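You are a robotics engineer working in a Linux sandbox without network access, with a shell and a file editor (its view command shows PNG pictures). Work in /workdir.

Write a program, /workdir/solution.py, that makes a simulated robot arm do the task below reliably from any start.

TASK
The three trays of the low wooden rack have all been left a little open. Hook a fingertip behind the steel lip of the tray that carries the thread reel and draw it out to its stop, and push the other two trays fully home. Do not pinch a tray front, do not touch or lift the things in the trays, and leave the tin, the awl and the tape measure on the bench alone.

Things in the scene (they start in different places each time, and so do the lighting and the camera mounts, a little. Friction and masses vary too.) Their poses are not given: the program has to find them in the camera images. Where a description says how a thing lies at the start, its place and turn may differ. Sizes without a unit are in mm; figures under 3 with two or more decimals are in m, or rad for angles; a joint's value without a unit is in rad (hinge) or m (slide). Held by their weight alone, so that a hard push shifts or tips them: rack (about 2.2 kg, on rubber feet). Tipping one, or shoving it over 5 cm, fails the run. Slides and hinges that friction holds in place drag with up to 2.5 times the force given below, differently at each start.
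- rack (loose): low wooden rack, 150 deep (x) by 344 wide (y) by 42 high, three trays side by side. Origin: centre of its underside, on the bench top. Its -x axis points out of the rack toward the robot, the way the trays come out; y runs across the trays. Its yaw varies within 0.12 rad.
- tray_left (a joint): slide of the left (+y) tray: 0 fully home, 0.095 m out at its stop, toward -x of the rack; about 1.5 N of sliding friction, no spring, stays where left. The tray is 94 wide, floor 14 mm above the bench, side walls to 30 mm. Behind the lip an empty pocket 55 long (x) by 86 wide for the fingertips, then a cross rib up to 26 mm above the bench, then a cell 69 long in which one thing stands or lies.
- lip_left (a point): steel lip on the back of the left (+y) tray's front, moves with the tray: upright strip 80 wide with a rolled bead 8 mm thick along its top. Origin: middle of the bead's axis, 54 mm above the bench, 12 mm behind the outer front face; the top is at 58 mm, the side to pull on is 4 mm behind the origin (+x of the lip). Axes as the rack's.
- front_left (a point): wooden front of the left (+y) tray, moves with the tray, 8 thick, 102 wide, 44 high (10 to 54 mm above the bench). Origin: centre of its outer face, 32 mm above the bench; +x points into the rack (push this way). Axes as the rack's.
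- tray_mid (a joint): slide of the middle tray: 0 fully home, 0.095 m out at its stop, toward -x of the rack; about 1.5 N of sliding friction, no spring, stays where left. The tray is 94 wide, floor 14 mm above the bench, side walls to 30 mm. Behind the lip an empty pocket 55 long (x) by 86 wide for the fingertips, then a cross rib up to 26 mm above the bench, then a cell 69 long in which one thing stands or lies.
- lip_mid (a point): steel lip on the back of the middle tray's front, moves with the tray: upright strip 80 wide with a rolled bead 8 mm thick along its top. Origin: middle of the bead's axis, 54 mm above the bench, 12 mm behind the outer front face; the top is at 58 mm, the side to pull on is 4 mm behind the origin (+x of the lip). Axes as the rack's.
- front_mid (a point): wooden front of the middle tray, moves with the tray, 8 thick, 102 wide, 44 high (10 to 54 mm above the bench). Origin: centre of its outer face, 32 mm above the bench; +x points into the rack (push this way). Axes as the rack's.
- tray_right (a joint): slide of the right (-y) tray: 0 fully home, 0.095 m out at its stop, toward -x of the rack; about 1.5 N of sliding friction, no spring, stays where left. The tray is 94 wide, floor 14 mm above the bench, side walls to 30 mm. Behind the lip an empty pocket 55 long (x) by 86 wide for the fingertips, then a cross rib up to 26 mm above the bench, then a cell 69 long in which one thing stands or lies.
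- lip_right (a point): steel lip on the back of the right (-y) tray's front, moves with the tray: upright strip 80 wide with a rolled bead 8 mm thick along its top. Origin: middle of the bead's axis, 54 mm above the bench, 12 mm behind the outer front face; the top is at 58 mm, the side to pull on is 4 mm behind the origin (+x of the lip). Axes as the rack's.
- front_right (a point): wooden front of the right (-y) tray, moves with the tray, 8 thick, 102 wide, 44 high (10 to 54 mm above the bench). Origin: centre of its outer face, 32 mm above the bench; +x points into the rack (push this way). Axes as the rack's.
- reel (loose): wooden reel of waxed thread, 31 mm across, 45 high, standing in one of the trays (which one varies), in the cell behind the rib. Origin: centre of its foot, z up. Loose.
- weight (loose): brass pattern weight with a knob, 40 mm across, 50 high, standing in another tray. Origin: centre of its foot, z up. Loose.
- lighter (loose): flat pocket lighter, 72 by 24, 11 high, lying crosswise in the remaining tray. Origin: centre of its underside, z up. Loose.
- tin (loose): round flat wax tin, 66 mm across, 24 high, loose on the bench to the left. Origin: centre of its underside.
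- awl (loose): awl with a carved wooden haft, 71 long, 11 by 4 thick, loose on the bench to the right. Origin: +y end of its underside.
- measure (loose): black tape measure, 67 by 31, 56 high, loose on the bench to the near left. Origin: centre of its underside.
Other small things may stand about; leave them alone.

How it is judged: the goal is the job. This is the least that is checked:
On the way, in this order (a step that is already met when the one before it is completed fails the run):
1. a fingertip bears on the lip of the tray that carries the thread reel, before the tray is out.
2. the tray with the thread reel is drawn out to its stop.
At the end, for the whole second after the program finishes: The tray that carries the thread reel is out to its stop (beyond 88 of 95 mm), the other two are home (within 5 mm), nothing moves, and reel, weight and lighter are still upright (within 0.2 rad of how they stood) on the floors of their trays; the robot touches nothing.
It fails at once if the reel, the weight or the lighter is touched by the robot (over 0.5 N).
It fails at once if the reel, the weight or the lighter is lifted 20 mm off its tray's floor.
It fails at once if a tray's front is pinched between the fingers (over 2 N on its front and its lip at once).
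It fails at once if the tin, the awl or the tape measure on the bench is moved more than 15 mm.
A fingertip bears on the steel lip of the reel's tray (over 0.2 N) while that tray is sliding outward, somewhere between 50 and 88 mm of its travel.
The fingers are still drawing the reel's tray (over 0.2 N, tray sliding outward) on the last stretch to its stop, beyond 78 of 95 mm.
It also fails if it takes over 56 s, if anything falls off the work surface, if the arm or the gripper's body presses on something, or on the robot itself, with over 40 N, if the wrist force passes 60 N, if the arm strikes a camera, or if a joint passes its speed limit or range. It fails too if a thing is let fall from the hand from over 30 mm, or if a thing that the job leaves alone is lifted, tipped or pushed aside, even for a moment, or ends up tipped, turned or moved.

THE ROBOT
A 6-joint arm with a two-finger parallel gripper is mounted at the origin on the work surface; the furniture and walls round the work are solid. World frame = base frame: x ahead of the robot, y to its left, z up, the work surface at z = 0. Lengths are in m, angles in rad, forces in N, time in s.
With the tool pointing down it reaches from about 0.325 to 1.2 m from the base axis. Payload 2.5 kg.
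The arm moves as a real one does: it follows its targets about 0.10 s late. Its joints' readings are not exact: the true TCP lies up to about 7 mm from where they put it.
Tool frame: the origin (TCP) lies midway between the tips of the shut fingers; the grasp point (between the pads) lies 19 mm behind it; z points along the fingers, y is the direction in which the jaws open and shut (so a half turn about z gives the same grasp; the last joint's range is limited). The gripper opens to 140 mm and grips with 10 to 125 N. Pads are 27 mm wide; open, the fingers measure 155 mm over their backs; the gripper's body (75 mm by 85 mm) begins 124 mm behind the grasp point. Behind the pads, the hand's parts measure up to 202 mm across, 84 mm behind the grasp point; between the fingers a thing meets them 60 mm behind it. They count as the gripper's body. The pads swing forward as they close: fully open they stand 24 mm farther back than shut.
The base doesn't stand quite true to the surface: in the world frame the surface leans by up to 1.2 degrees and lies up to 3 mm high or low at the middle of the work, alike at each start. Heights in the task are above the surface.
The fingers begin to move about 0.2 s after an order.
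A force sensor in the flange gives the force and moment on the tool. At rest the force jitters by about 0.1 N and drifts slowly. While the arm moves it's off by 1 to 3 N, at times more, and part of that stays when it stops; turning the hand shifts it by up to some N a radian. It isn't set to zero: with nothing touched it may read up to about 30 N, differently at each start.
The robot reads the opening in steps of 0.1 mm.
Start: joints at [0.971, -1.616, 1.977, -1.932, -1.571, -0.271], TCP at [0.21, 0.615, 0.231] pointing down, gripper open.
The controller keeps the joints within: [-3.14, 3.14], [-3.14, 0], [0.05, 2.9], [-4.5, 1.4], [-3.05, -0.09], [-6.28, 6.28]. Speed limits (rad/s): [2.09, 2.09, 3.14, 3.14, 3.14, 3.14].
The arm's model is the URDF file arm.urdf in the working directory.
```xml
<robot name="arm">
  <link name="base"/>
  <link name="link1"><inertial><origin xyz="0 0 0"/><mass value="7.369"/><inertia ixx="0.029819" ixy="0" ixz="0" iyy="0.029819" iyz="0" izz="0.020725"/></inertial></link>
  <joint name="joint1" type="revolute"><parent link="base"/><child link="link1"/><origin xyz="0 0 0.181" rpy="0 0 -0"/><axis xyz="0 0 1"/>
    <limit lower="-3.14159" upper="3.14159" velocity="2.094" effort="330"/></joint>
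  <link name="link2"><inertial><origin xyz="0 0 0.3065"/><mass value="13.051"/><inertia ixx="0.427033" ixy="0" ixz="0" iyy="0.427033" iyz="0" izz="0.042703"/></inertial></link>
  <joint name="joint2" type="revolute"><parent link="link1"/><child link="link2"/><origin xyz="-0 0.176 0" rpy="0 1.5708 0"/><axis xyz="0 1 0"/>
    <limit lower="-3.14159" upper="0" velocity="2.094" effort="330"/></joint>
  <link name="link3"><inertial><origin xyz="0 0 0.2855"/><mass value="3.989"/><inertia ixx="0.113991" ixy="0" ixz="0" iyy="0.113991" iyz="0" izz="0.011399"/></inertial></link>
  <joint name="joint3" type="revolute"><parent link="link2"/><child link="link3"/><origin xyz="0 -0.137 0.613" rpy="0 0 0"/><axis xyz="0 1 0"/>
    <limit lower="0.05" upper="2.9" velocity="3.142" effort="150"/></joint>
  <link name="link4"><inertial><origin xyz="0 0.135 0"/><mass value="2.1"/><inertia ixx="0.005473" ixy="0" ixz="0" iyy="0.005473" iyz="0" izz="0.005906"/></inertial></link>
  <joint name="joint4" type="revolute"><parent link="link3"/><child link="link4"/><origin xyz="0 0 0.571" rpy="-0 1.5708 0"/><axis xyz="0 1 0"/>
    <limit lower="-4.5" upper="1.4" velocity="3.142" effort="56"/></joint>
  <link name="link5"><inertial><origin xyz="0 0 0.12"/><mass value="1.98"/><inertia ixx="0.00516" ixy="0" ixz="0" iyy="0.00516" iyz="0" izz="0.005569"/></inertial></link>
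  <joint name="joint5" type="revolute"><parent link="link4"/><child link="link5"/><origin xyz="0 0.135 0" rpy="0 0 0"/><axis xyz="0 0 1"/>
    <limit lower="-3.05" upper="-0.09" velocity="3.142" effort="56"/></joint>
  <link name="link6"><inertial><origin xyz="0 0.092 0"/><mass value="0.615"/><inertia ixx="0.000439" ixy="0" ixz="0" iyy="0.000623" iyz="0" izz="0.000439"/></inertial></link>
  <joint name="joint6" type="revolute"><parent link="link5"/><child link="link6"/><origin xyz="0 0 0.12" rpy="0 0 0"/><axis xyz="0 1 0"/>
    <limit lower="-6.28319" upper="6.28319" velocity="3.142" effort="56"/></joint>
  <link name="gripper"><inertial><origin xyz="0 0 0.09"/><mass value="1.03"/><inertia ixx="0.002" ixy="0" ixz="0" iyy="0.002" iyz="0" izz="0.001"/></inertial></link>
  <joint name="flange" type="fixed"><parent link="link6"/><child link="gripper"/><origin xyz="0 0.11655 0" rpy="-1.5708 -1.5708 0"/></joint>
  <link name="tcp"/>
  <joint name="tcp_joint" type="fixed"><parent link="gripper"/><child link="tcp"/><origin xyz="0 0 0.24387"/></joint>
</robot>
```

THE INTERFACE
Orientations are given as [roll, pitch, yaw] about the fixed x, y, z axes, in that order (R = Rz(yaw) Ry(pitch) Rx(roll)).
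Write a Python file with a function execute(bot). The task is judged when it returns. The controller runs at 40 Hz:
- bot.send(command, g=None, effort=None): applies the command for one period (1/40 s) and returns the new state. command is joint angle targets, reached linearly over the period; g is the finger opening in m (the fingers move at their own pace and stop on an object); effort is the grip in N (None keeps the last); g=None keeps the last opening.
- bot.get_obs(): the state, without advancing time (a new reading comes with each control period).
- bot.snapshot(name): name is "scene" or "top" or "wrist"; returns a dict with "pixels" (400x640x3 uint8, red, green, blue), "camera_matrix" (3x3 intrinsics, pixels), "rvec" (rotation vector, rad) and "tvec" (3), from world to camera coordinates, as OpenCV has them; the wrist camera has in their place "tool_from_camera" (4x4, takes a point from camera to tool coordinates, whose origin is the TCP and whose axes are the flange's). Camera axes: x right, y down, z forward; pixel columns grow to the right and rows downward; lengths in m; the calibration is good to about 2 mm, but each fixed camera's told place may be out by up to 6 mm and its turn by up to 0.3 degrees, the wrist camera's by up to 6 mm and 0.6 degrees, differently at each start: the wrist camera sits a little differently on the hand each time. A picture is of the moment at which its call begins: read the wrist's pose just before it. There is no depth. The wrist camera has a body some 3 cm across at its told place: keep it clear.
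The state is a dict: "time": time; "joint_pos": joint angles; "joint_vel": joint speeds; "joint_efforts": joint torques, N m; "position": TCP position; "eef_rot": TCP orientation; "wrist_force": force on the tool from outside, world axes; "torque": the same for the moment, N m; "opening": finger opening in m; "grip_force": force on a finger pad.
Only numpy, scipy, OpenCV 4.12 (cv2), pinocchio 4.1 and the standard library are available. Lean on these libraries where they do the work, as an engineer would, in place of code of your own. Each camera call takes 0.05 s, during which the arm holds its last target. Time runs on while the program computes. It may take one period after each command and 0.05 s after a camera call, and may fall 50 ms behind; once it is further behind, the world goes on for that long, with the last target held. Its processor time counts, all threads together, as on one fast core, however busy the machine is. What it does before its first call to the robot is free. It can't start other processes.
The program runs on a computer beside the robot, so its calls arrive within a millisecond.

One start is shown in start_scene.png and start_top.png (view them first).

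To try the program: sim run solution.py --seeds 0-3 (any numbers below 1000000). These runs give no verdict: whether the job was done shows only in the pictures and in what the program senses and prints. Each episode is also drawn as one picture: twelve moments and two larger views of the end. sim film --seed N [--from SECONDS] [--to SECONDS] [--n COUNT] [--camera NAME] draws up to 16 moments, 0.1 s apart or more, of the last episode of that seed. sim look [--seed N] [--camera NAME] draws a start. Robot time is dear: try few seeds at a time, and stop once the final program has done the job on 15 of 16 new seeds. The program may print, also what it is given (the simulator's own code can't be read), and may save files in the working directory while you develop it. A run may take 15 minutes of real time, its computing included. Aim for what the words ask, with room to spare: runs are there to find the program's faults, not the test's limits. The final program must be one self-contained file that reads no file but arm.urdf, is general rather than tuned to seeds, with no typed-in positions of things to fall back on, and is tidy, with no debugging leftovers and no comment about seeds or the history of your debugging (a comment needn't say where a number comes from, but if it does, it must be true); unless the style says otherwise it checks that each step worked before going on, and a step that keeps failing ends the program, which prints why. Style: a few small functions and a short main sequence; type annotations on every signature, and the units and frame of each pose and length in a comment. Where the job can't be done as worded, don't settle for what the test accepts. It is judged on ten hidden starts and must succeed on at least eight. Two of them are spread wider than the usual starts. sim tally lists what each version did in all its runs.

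View /workdir/start_scene.png

View /workdir/start_top.png

```bash
cd /workdir; ls -la; sim --help; sim run --help; sim look --help; sim film --help; nproc; python3 -c "import cv2, pinocchio, scipy; print(cv2.__version__)"
```

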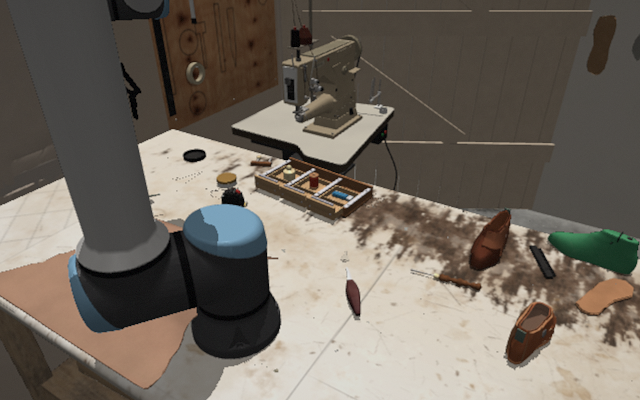

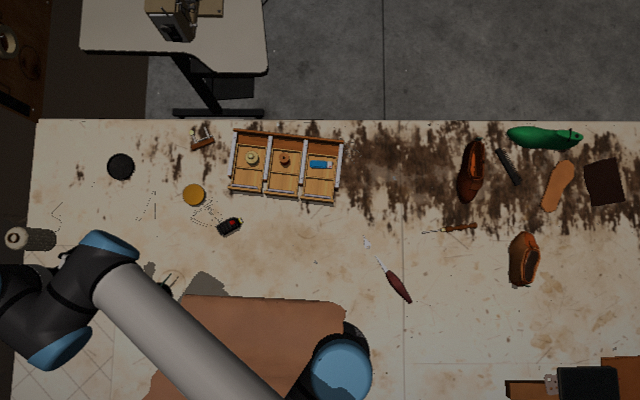

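```text
total 748
drwxr-xr-x  3 agent agent   4096 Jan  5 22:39 .
drwxr-xr-x 23 root  root    4096 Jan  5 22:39 ..
-rw-r--r--  1 agent agent   2862 Jan  1  1970 arm.urdf
drwxr-xr-x  2 agent agent   4096 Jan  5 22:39 pics
-rw-r--r--  1 agent agent 353434 Jan  1  1970 start_scene.png
-rw-r--r--  1 agent agent 389857 Jan  1  1970 start_top.png
usage: sim [-h] {run,look,film,tally} ...

positional arguments:
  {run,look,film,tally}

options:
  -h, --help            show this help message and exit
usage: sim run [-h] [--seeds SEEDS] [--film] program

positional arguments:
  program

options:
  -h, --help     show this help message and exit
  --seeds SEEDS
  --film
usage: sim look [-h] [--seed SEED] [--camera CAMERA]

options:
  -h, --help       show this help message and exit
  --seed SEED
  --camera CAMERA
usage: sim film [-h] [--seed SEED] [--from START] [--to STOP] [--n N]
                [--camera CAMERA]

options:
  -h, --help       show this help message and exit
  --seed SEED
  --from START
  --to STOP
  --n N
  --camera CAMERA
4
4.12.0
```

```bash
cd /workdir; for s in 0 1 2 3 4 5 6 7; do sim look --seed $s --camera top; done; sim look --seed 0 --camera wrist; sim look --seed 1; ls -la pics; sim tally
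```

```text
picture: /workdir/pics/look_1.png
picture: /workdir/pics/look_2.png
picture: /workdir/pics/look_3.png
picture: /workdir/pics/look_4.png
picture: /workdir/pics/look_5.png
picture: /workdir/pics/look_6.png
picture: /workdir/pics/look_7.png
picture: /workdir/pics/look_8.png
picture: /workdir/pics/look_9.png
picture: /workdir/pics/look_10.png
total 3688
drwxr-xr-x 2 agent agent   4096 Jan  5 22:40 .
drwxr-xr-x 3 agent agent   4096 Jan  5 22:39 ..
-rw-r--r-- 1 agent agent 389251 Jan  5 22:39 look_1.png
-rw-r--r-- 1 agent agent 341711 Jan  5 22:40 look_10.png
-rw-r--r-- 1 agent agent 385863 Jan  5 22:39 look_2.png
-rw-r--r-- 1 agent agent 396259 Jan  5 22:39 look_3.png
-rw-r--r-- 1 agent agent 389641 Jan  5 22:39 look_4.png
-rw-r--r-- 1 agent agent 389479 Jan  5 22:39 look_5.png
-rw-r--r-- 1 agent agent 388647 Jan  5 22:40 look_6.png
-rw-r--r-- 1 agent agent 376486 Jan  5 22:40 look_7.png
-rw-r--r-- 1 agent agent 384886 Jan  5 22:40 look_8.png
-rw-r--r-- 1 agent agent 304048 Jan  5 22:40 look_9.png
no runs yet
```

```bash
cd /workdir; ls pics; python3 -c "
import cv2,numpy as np
ims=[cv2.resize(cv2.imread(f'pics/look_{i}.png')[100:260,170:410],None,fx=2,fy=2,interpolation=cv2.INTER_CUBIC) for i in range(1,9)]
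ims.append(ims[0]*0)
cv2.imwrite('pics/m.png',np.vstack([np.hstack(ims[i:i+3]) for i in (0,3,6)]))
print(cv2.imread('pics/look_1.png').shape)"
```

View /workdir/pics/m.png

View /workdir/pics/look_9.png

```text
look_1.png
look_10.png
look_2.png
look_3.png
look_4.png
look_5.png
look_6.png
look_7.png
look_8.png
look_9.png
(400, 640, 3)
```

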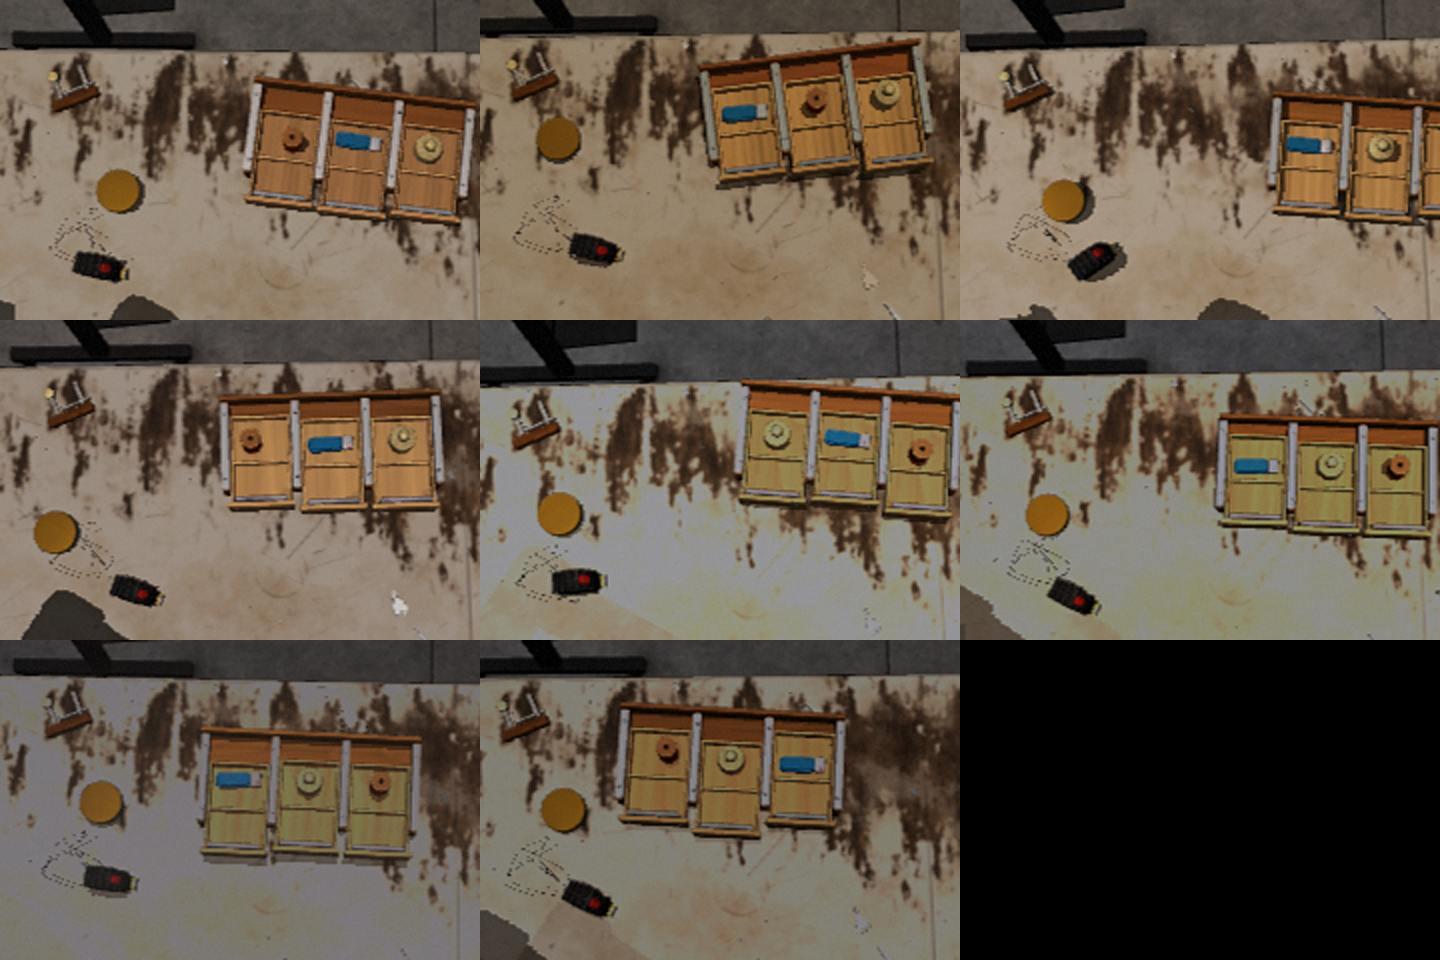

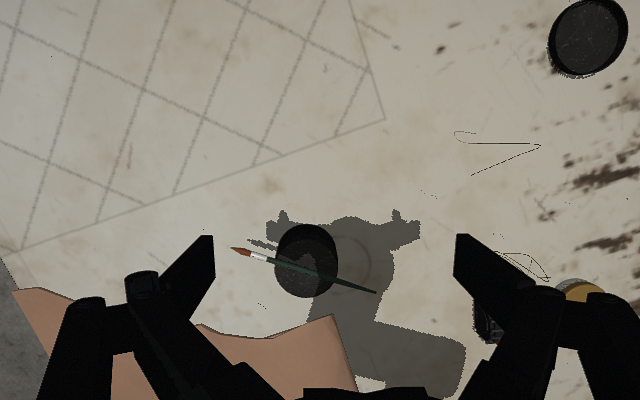

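```bash
cd /workdir; mkdir -p data; cat > probe0.py <<'E'
import pickle, numpy as np, os
def execute(bot):
    o=bot.get_obs()
    d={n:bot.snapshot(n) for n in ("top","scene","wrist")}
    d['obs']=o
    np.set_printoptions(precision=4,suppress=True)
    print(o)
    for n in ("top","scene","wrist"): print(n,{k:v for k,v in d[n].items() if k!='pixels'})
    pickle.dump(d,open('data/p0.pkl','wb'))
E
sim run probe0.py --seeds 0; ls data pics
```

```text
seed 0: ran (1.45 s)
  peaks (forces smoothed over 0.04 s; joint_speed as a share of its limit): {'wrist_N': 0.03, 'joint_speed': 0.0}
  printed:
    {'time': 0.0, 'joint_pos': array([ 0.971 , -1.6163,  1.9774, -1.9319, -1.5708, -0.271 ]), 'joint_vel': array([ 0.0016, -0.001 , -0.004 , -0.0009, -0.0037,  0.0003]), 'joint_efforts': array([  0.641 , -40.629 , -44.5302,  -4.3039,  -0.0041,   0.0233]), 'position': array([0.2099, 0.6152, 0.2312]), 'eef_rot': array([3.1416, 0.    , 1.242 ]), 'wrist_force': array([  4.7428,   8.446 , -14.1043]), 'torque': array([ 0.2093, -0.2715, -0.0916]), 'grip_force': 0.0, 'opening': 0.14003900000000002}
    top {'camera_matrix': array([[443.4911,   0.    , 321.1111],
           [  0.    , 443.4911, 198.6722],
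           [  0.    ,   0.    ,   1.    ]]), 'rvec': array([ 2.1353, -2.1302,  0.1753]), 'tvec': array([0.0609, 0.4768, 1.3001])}
    scene {'camera_matrix': array([[455.9574,   0.    , 324.9253],
           [  0.    , 455.9574, 199.9246],
           [  0.    ,   0.    ,   1.    ]]), 'rvec': array([ 1.8605, -1.1224,  0.6002]), 'tvec': array([-0.1858,  0.2672,  0.9958])}
    wrist {'camera_matrix': array([[359.557 ,   0.    , 314.6168],
           [  0.    , 359.557 , 202.5339],
           [  0.    ,   0.    ,   1.    ]]), 'tool_from_camera': array([[ 0.0009, -0.976 , -0.2177,  0.0725],
           [ 1.    ,  0.0007,  0.001 , -0.011 ],
           [-0.0008, -0.2177,  0.976 , -0.2237],
           [ 0.    ,  0.    ,  0.    ,  1.    ]])}
1 run
data:
p0.pkl

pics:
look_1.png
look_10.png
look_2.png
look_3.png
look_4.png
look_5.png
look_6.png
look_7.png
look_8.png
look_9.png
m.png
```

```bash
cd /workdir; cat > t.py <<'E'
import pickle,cv2,numpy as np
d=pickle.load(open('data/p0.pkl','rb'));s=d['top']
R=cv2.Rodrigues(s['rvec'])[0];print(-R.T@s['tvec'])
xs=np.arange(0.95,0.30,-0.001);ys=np.arange(0.7,-0.4,-0.001)
X,Y=np.meshgrid(xs,ys,indexing='ij');P=np.stack([X,Y,X*0+0.042],-1)
c=(P@R.T+s['tvec'])@s['camera_matrix'].T;uv=(c[...,:2]/c[...,2:]).astype('f4')
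cv2.imwrite('pics/m.png',cv2.remap(s['pixels'],uv,None,cv2.INTER_CUBIC)[...,::-1])
E
python3 t.py
```

View /workdir/pics/m.png

```text
[0.25381043 0.05765095 1.36143397]
```

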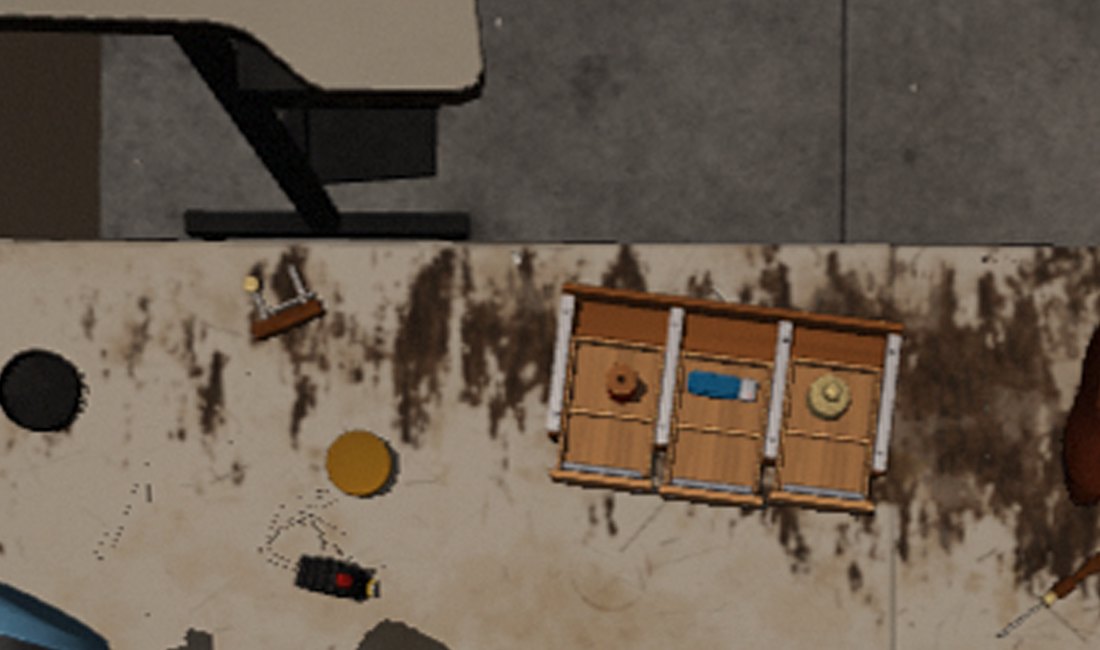

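```bash
cd /workdir; cat > base.py <<'E'
from __future__ import annotations
import cv2, numpy as np, pinocchio as pin
PITCH=0.110
MODEL=pin.buildModelFromUrdf("arm.urdf"); DATA=MODEL.createData(); TCP=MODEL.getFrameId("tcp"); DT=1/40
def planar(x,y,yaw,z=0.0):
    return pin.SE3(pin.rpy.rpyToMatrix(0,0,yaw),np.array([x,y,z],float))
def fk(q):
    pin.framesForwardKinematics(MODEL,DATA,q); return DATA.oMf[TCP].copy()
def ik(goal,q):
    for _ in range(20):
        e=pin.log6(fk(q).actInv(goal)).vector
        if np.linalg.norm(e)<1e-6: break
        q=q+np.linalg.solve(pin.computeFrameJacobian(MODEL,DATA,q,TCP),e)
    return q
def rectify(img,K,cam_from,xs,ys,z):
    X,Y=np.meshgrid(xs,ys,indexing='ij');P=np.stack([X,Y,X*0+z],-1)
    c=(P@cam_from.rotation.T+cam_from.translation)@K.T
    return cv2.remap(img,(c[...,:2]/c[...,2:]).astype('f4'),None,cv2.INTER_LINEAR)
def warmth(p):
    p=p.astype('f4'); return (p[...,0]-p[...,2])/(p[...,0]+p[...,2]+20)
def coarse(s):
    cam=pin.SE3(cv2.Rodrigues(s['rvec'])[0],s['tvec'])
    st=0.003
    xs=np.arange(0.2,1.0,st);ys=np.arange(-0.7,0.7,st)
    m=np.clip(rectify(warmth(s['pixels']),s['camera_matrix'],cam,xs,ys,0.042),0,0.35)
    u,v=np.meshgrid(np.arange(-45,46)*st,np.arange(-70,71)*st,indexing='ij')
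    best=[]
    for yaw in np.arange(-0.3,0.301,0.02):
        x=u*np.cos(yaw)+v*np.sin(yaw);y=v*np.cos(yaw)-u*np.sin(yaw)
        off=np.abs(y%PITCH-PITCH/2)
        inside=(np.abs(x)<0.075)&(np.abs(y)<0.172)
        steel=inside&(off<0.005)&(x<0.065)
        wood=inside&(((off>0.010)&(off<0.03)))
        back=inside&(off<0.005)&(x>0.067)
        k=(0.7*wood/wood.sum()+0.3*back/back.sum()-steel/steel.sum()).astype('f4')
        sc=cv2.filter2D(m,-1,k)
        i,j=np.unravel_index(sc.argmax(),sc.shape)
        s2=sc.copy(); s2[max(i-15,0):i+15,max(j-15,0):j+15]=0
        best.append((sc[i,j],xs[i],ys[j],yaw,s2.max()))
    return max(best)
def down(x,y,z,yaw): return pin.SE3(pin.rpy.rpyToMatrix(np.pi,0,yaw),np.array([x,y,z],float))
E
cat > t.py <<'E'
import pickle,time
from base import *
s=pickle.load(open('data/p0.pkl','rb'))['top']
for f in [f'pics/look_{i}.png' for i in range(1,9)]+['start_top.png']:
    s['pixels']=cv2.imread(f)[...,::-1];t=time.process_time();print(np.round(coarse(s),3),time.process_time()-t)
E
python3 t.py
```

```text
[ 0.288  0.572 -0.025 -0.12   0.219] 0.164685115
[0.256 0.632 0.014 0.12  0.187] 0.16500241299999996
[ 0.277  0.56  -0.118 -0.06   0.215] 0.17545488999999992
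[0.311 0.599 0.02  0.04  0.214] 0.17262281600000007
[ 0.31   0.608 -0.037 -0.08   0.222] 0.14037210700000013
[ 0.272  0.557 -0.034 -0.04   0.219] 0.14589111499999996
[ 0.267  0.569  0.053 -0.04   0.197] 0.1445254330000001
[ 0.322  0.605  0.143 -0.04   0.244] 0.150953573
[ 0.321  0.602  0.173 -0.12   0.242] 0.15032606199999998
```

```bash
cd /workdir; cat base.py > probe1.py; cat >> probe1.py <<'E'
import pickle
def movej(bot,q0,q1,T,g=None):
    n=int(T/DT)
    for i in range(1,n+1):
        s=i/n; s=s**3*(10-15*s+6*s*s); bot.send(q0+(q1-q0)*s,g)
    for i in range(14): bot.send(q1,g)
    return q1
def execute(bot):
    q=bot.get_obs()['joint_pos']; top=bot.snapshot('top')
    sc,x,y,yaw,_=coarse(top); print(sc,x,y,yaw)
    rack=planar(x,y,yaw); out=[]
    for (p,T,g) in [((-0.03,0,0.25),2.0,0.14),((-0.05,0,0.16),0.8,0.14),((-0.10,0,0.13),1.5,0.0)]:
        q=movej(bot,q,ik(rack*down(*p,0),q),T,g)
        o=bot.get_obs(); out.append((o,bot.snapshot('wrist'))); print(o['position'],o['opening'],o['wrist_force'],q)
    pickle.dump(dict(top=top,rack=(x,y,yaw),views=out),open(f'data/w_{x:.3f}_{y:.3f}.pkl','wb'))
E
sim run probe1.py --seeds 0; sim run probe1.py --seeds 5-6; ls data
python3 -c "
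import pickle,glob,cv2,numpy as np
cv2.imwrite('pics/m.png',np.vstack([np.hstack([v[1]['pixels'] for v in pickle.load(open(f,'rb'))['views']]) for f in sorted(glob.glob('data/w_*'))])[...,::-1])"
```

View /workdir/pics/m.png

```text
seed 0: ran (6.97 s, 0.12 s of it while the program computed)
  peaks (forces smoothed over 0.04 s; joint_speed as a share of its limit): {'wrist_N': 1.95, 'joint_speed': 0.6}
  printed:
    0.28790796 0.5720000000000003 -0.024999999999999356 -0.11999999999999983
    [ 0.54221458 -0.02141027  0.25000699] 0.14003900000000002 [ 11.72432938   0.07787583 -14.49218508] [-0.3658855  -1.82288221  2.11457394 -1.86249451 -1.57079276 -0.24588183]
    [ 0.52235008 -0.01901375  0.15999457] 0.14003900000000002 [ 11.47323736   0.17274964 -14.40081219] [-0.37574547 -1.79516582  2.26441039 -2.04004731 -1.57079277 -0.2557418 ]
    [ 0.47272775 -0.01302885  0.1300078 ] 0.0 [ 12.27039223  -0.57342544 -13.90891432] [-0.40435175 -1.86848738  2.3742132  -2.07652846 -1.5707928  -0.28434808]
seed 0 drawn, picture: /workdir/pics/film_2_0.png
1 run
seed 5: ran (6.97 s, 0.12 s of it while the program computed)
  peaks (forces smoothed over 0.04 s; joint_speed as a share of its limit): {'wrist_N': 2.05, 'joint_speed': 0.63}
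  printed:
    0.3126397 0.5510000000000004 -0.05499999999999938 -0.03999999999999976
    [ 0.5210232  -0.05381164  0.25000621] 0.14003900000000002 [  6.12864566 -10.90748919  -1.23164975] [-0.44152098 -1.85963045  2.14033546 -1.85150724 -1.57079295 -0.40151731]
    [ 0.50103916 -0.05299423  0.16000764] 0.14003900000000002 [  6.36001845 -12.05804561  -2.64343056] [-0.45800258 -1.83367062  2.29176747 -2.02889903 -1.57079297 -0.4179989 ]
    [ 0.45107808 -0.05099803  0.12999967] 0.0 [  6.9280484  -12.00950669  -2.01614023] [-0.50595229 -1.91128794  2.40061194 -2.06012602 -1.57079305 -0.46594862]
seed 6: ran (6.97 s, 0.12 s of it while the program computed)
  peaks (forces smoothed over 0.04 s; joint_speed as a share of its limit): {'wrist_N': 1.8, 'joint_speed': 0.56}
  printed:
    0.277147 0.5480000000000003 0.032000000000000695 -0.01999999999999974
    [0.51800437 0.03260442 0.25000261] 0.14003900000000002 [-1.57247874  6.05816404  1.09412171] [-0.27901037 -1.86905936  2.1467176  -1.84846098 -1.57079278 -0.25900669]
    [0.49801861 0.03299347 0.16001462] 0.14003900000000002 [-0.91976942  5.34349378  1.65885675] [-0.28993878 -1.84353782  2.29851191 -2.02577678 -1.57079279 -0.2699351 ]
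    [0.44802264 0.03400328 0.13000851] 0.0 [-1.60026561  5.73022585  1.75369485] [-0.32191697 -1.9220773   2.40695766 -2.05568294 -1.57079282 -0.3019133 ]
seed 5 drawn, picture: /workdir/pics/film_4_5.png
seed 6 drawn, picture: /workdir/pics/film_4_6.png
2 run
p0.pkl
w_0.548_0.032.pkl
w_0.551_-0.055.pkl
w_0.572_-0.025.pkl
```

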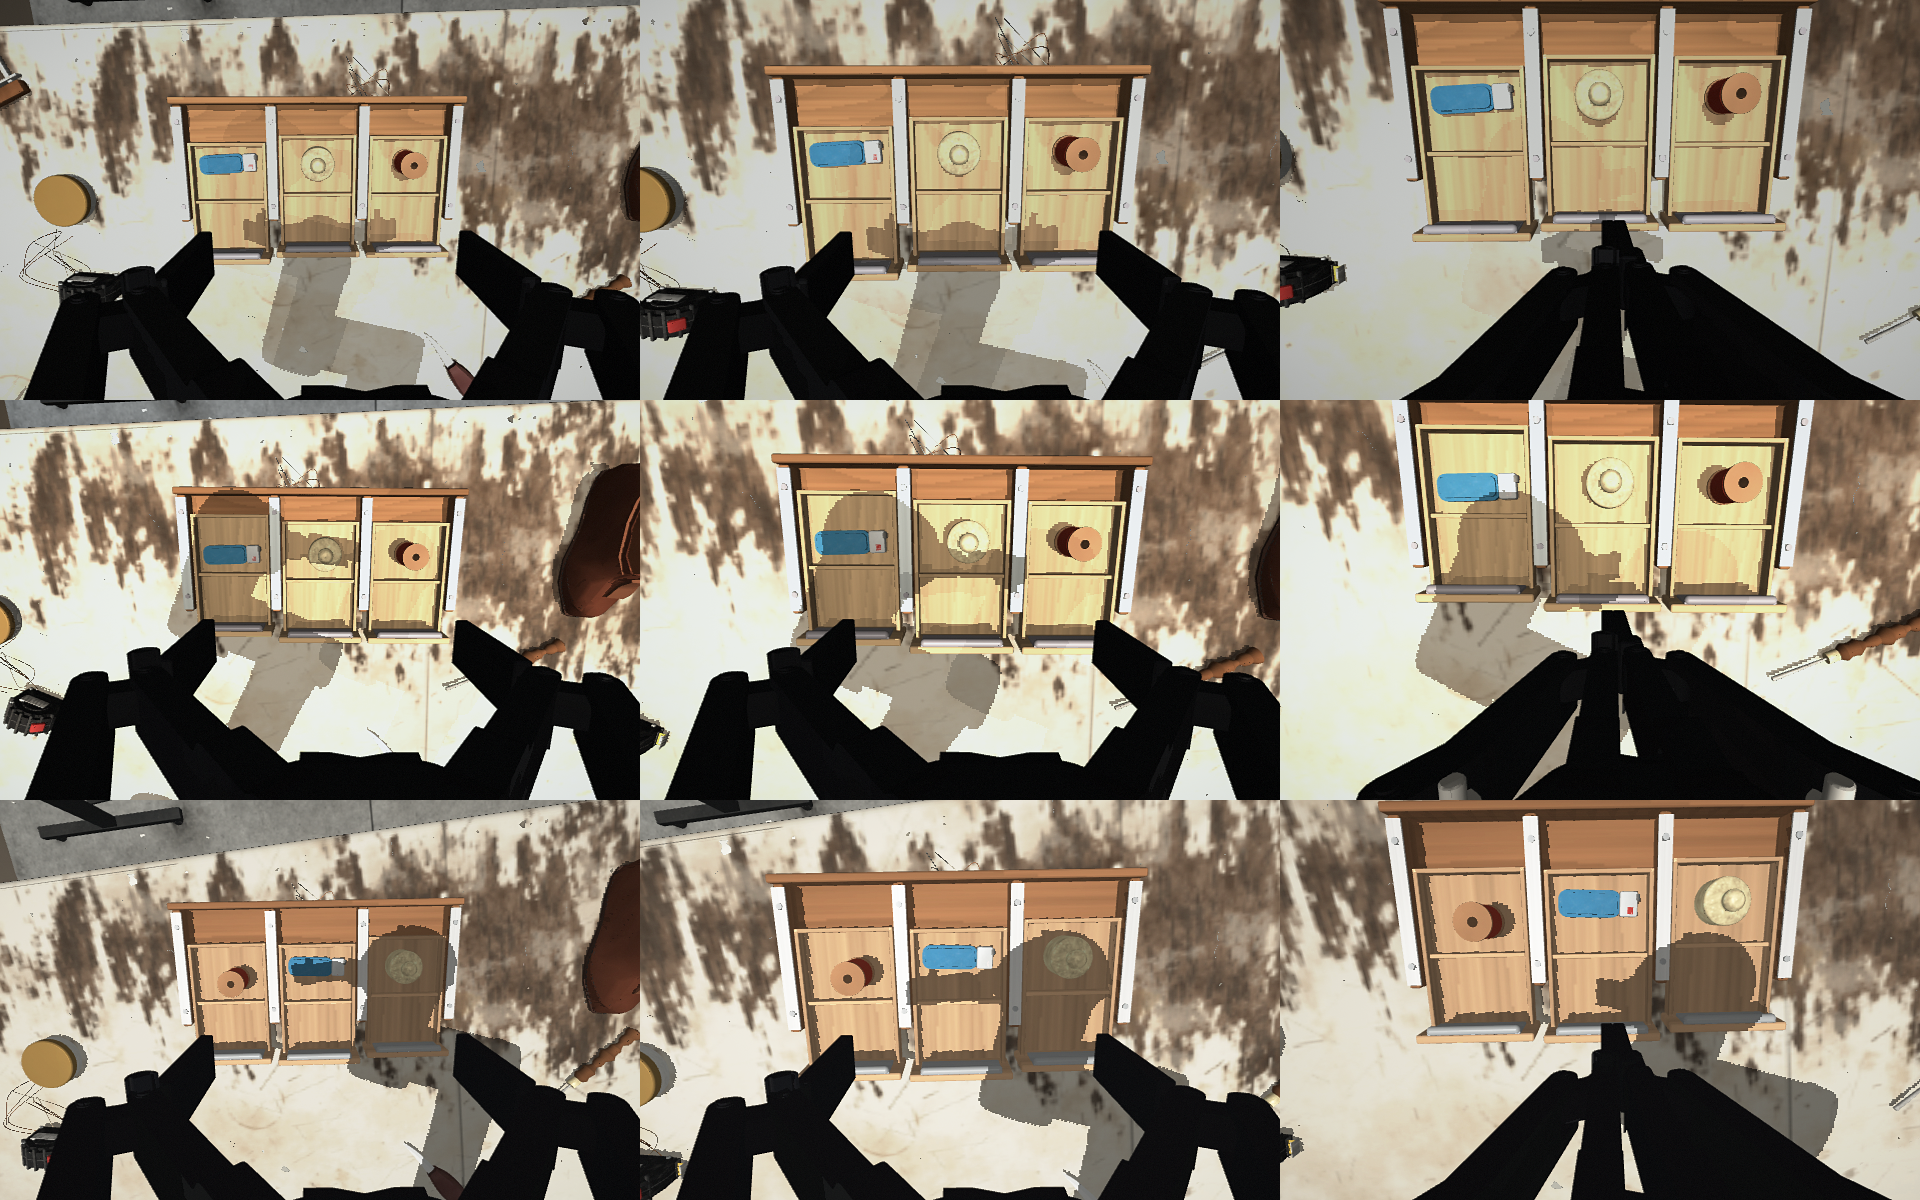

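```bash
cd /workdir; cat > t.py <<'E'
import pickle,glob
from base import *
rows=[]
for f in sorted(glob.glob('data/w_*')):
    d=pickle.load(open(f,'rb'));o,s=d['views'][2]
    cam=(fk(o['joint_pos'])*pin.SE3(s['tool_from_camera'])).inverse()*planar(*d['rack'])
    xs=np.arange(0.1,-0.15,-0.0005);ys=np.arange(0.2,-0.2,-0.0005)
    im=rectify(s['pixels'],s['camera_matrix'],cam,xs,ys,0.042)
    w=np.clip(warmth(im)*600+60,0,255).astype('u1')
    rows.append(np.hstack([im[...,::-1],cv2.cvtColor(w,cv2.COLOR_GRAY2BGR)]))
cv2.imwrite('pics/m.png',np.vstack(rows))
E
python3 t.py
```

View /workdir/pics/m.png

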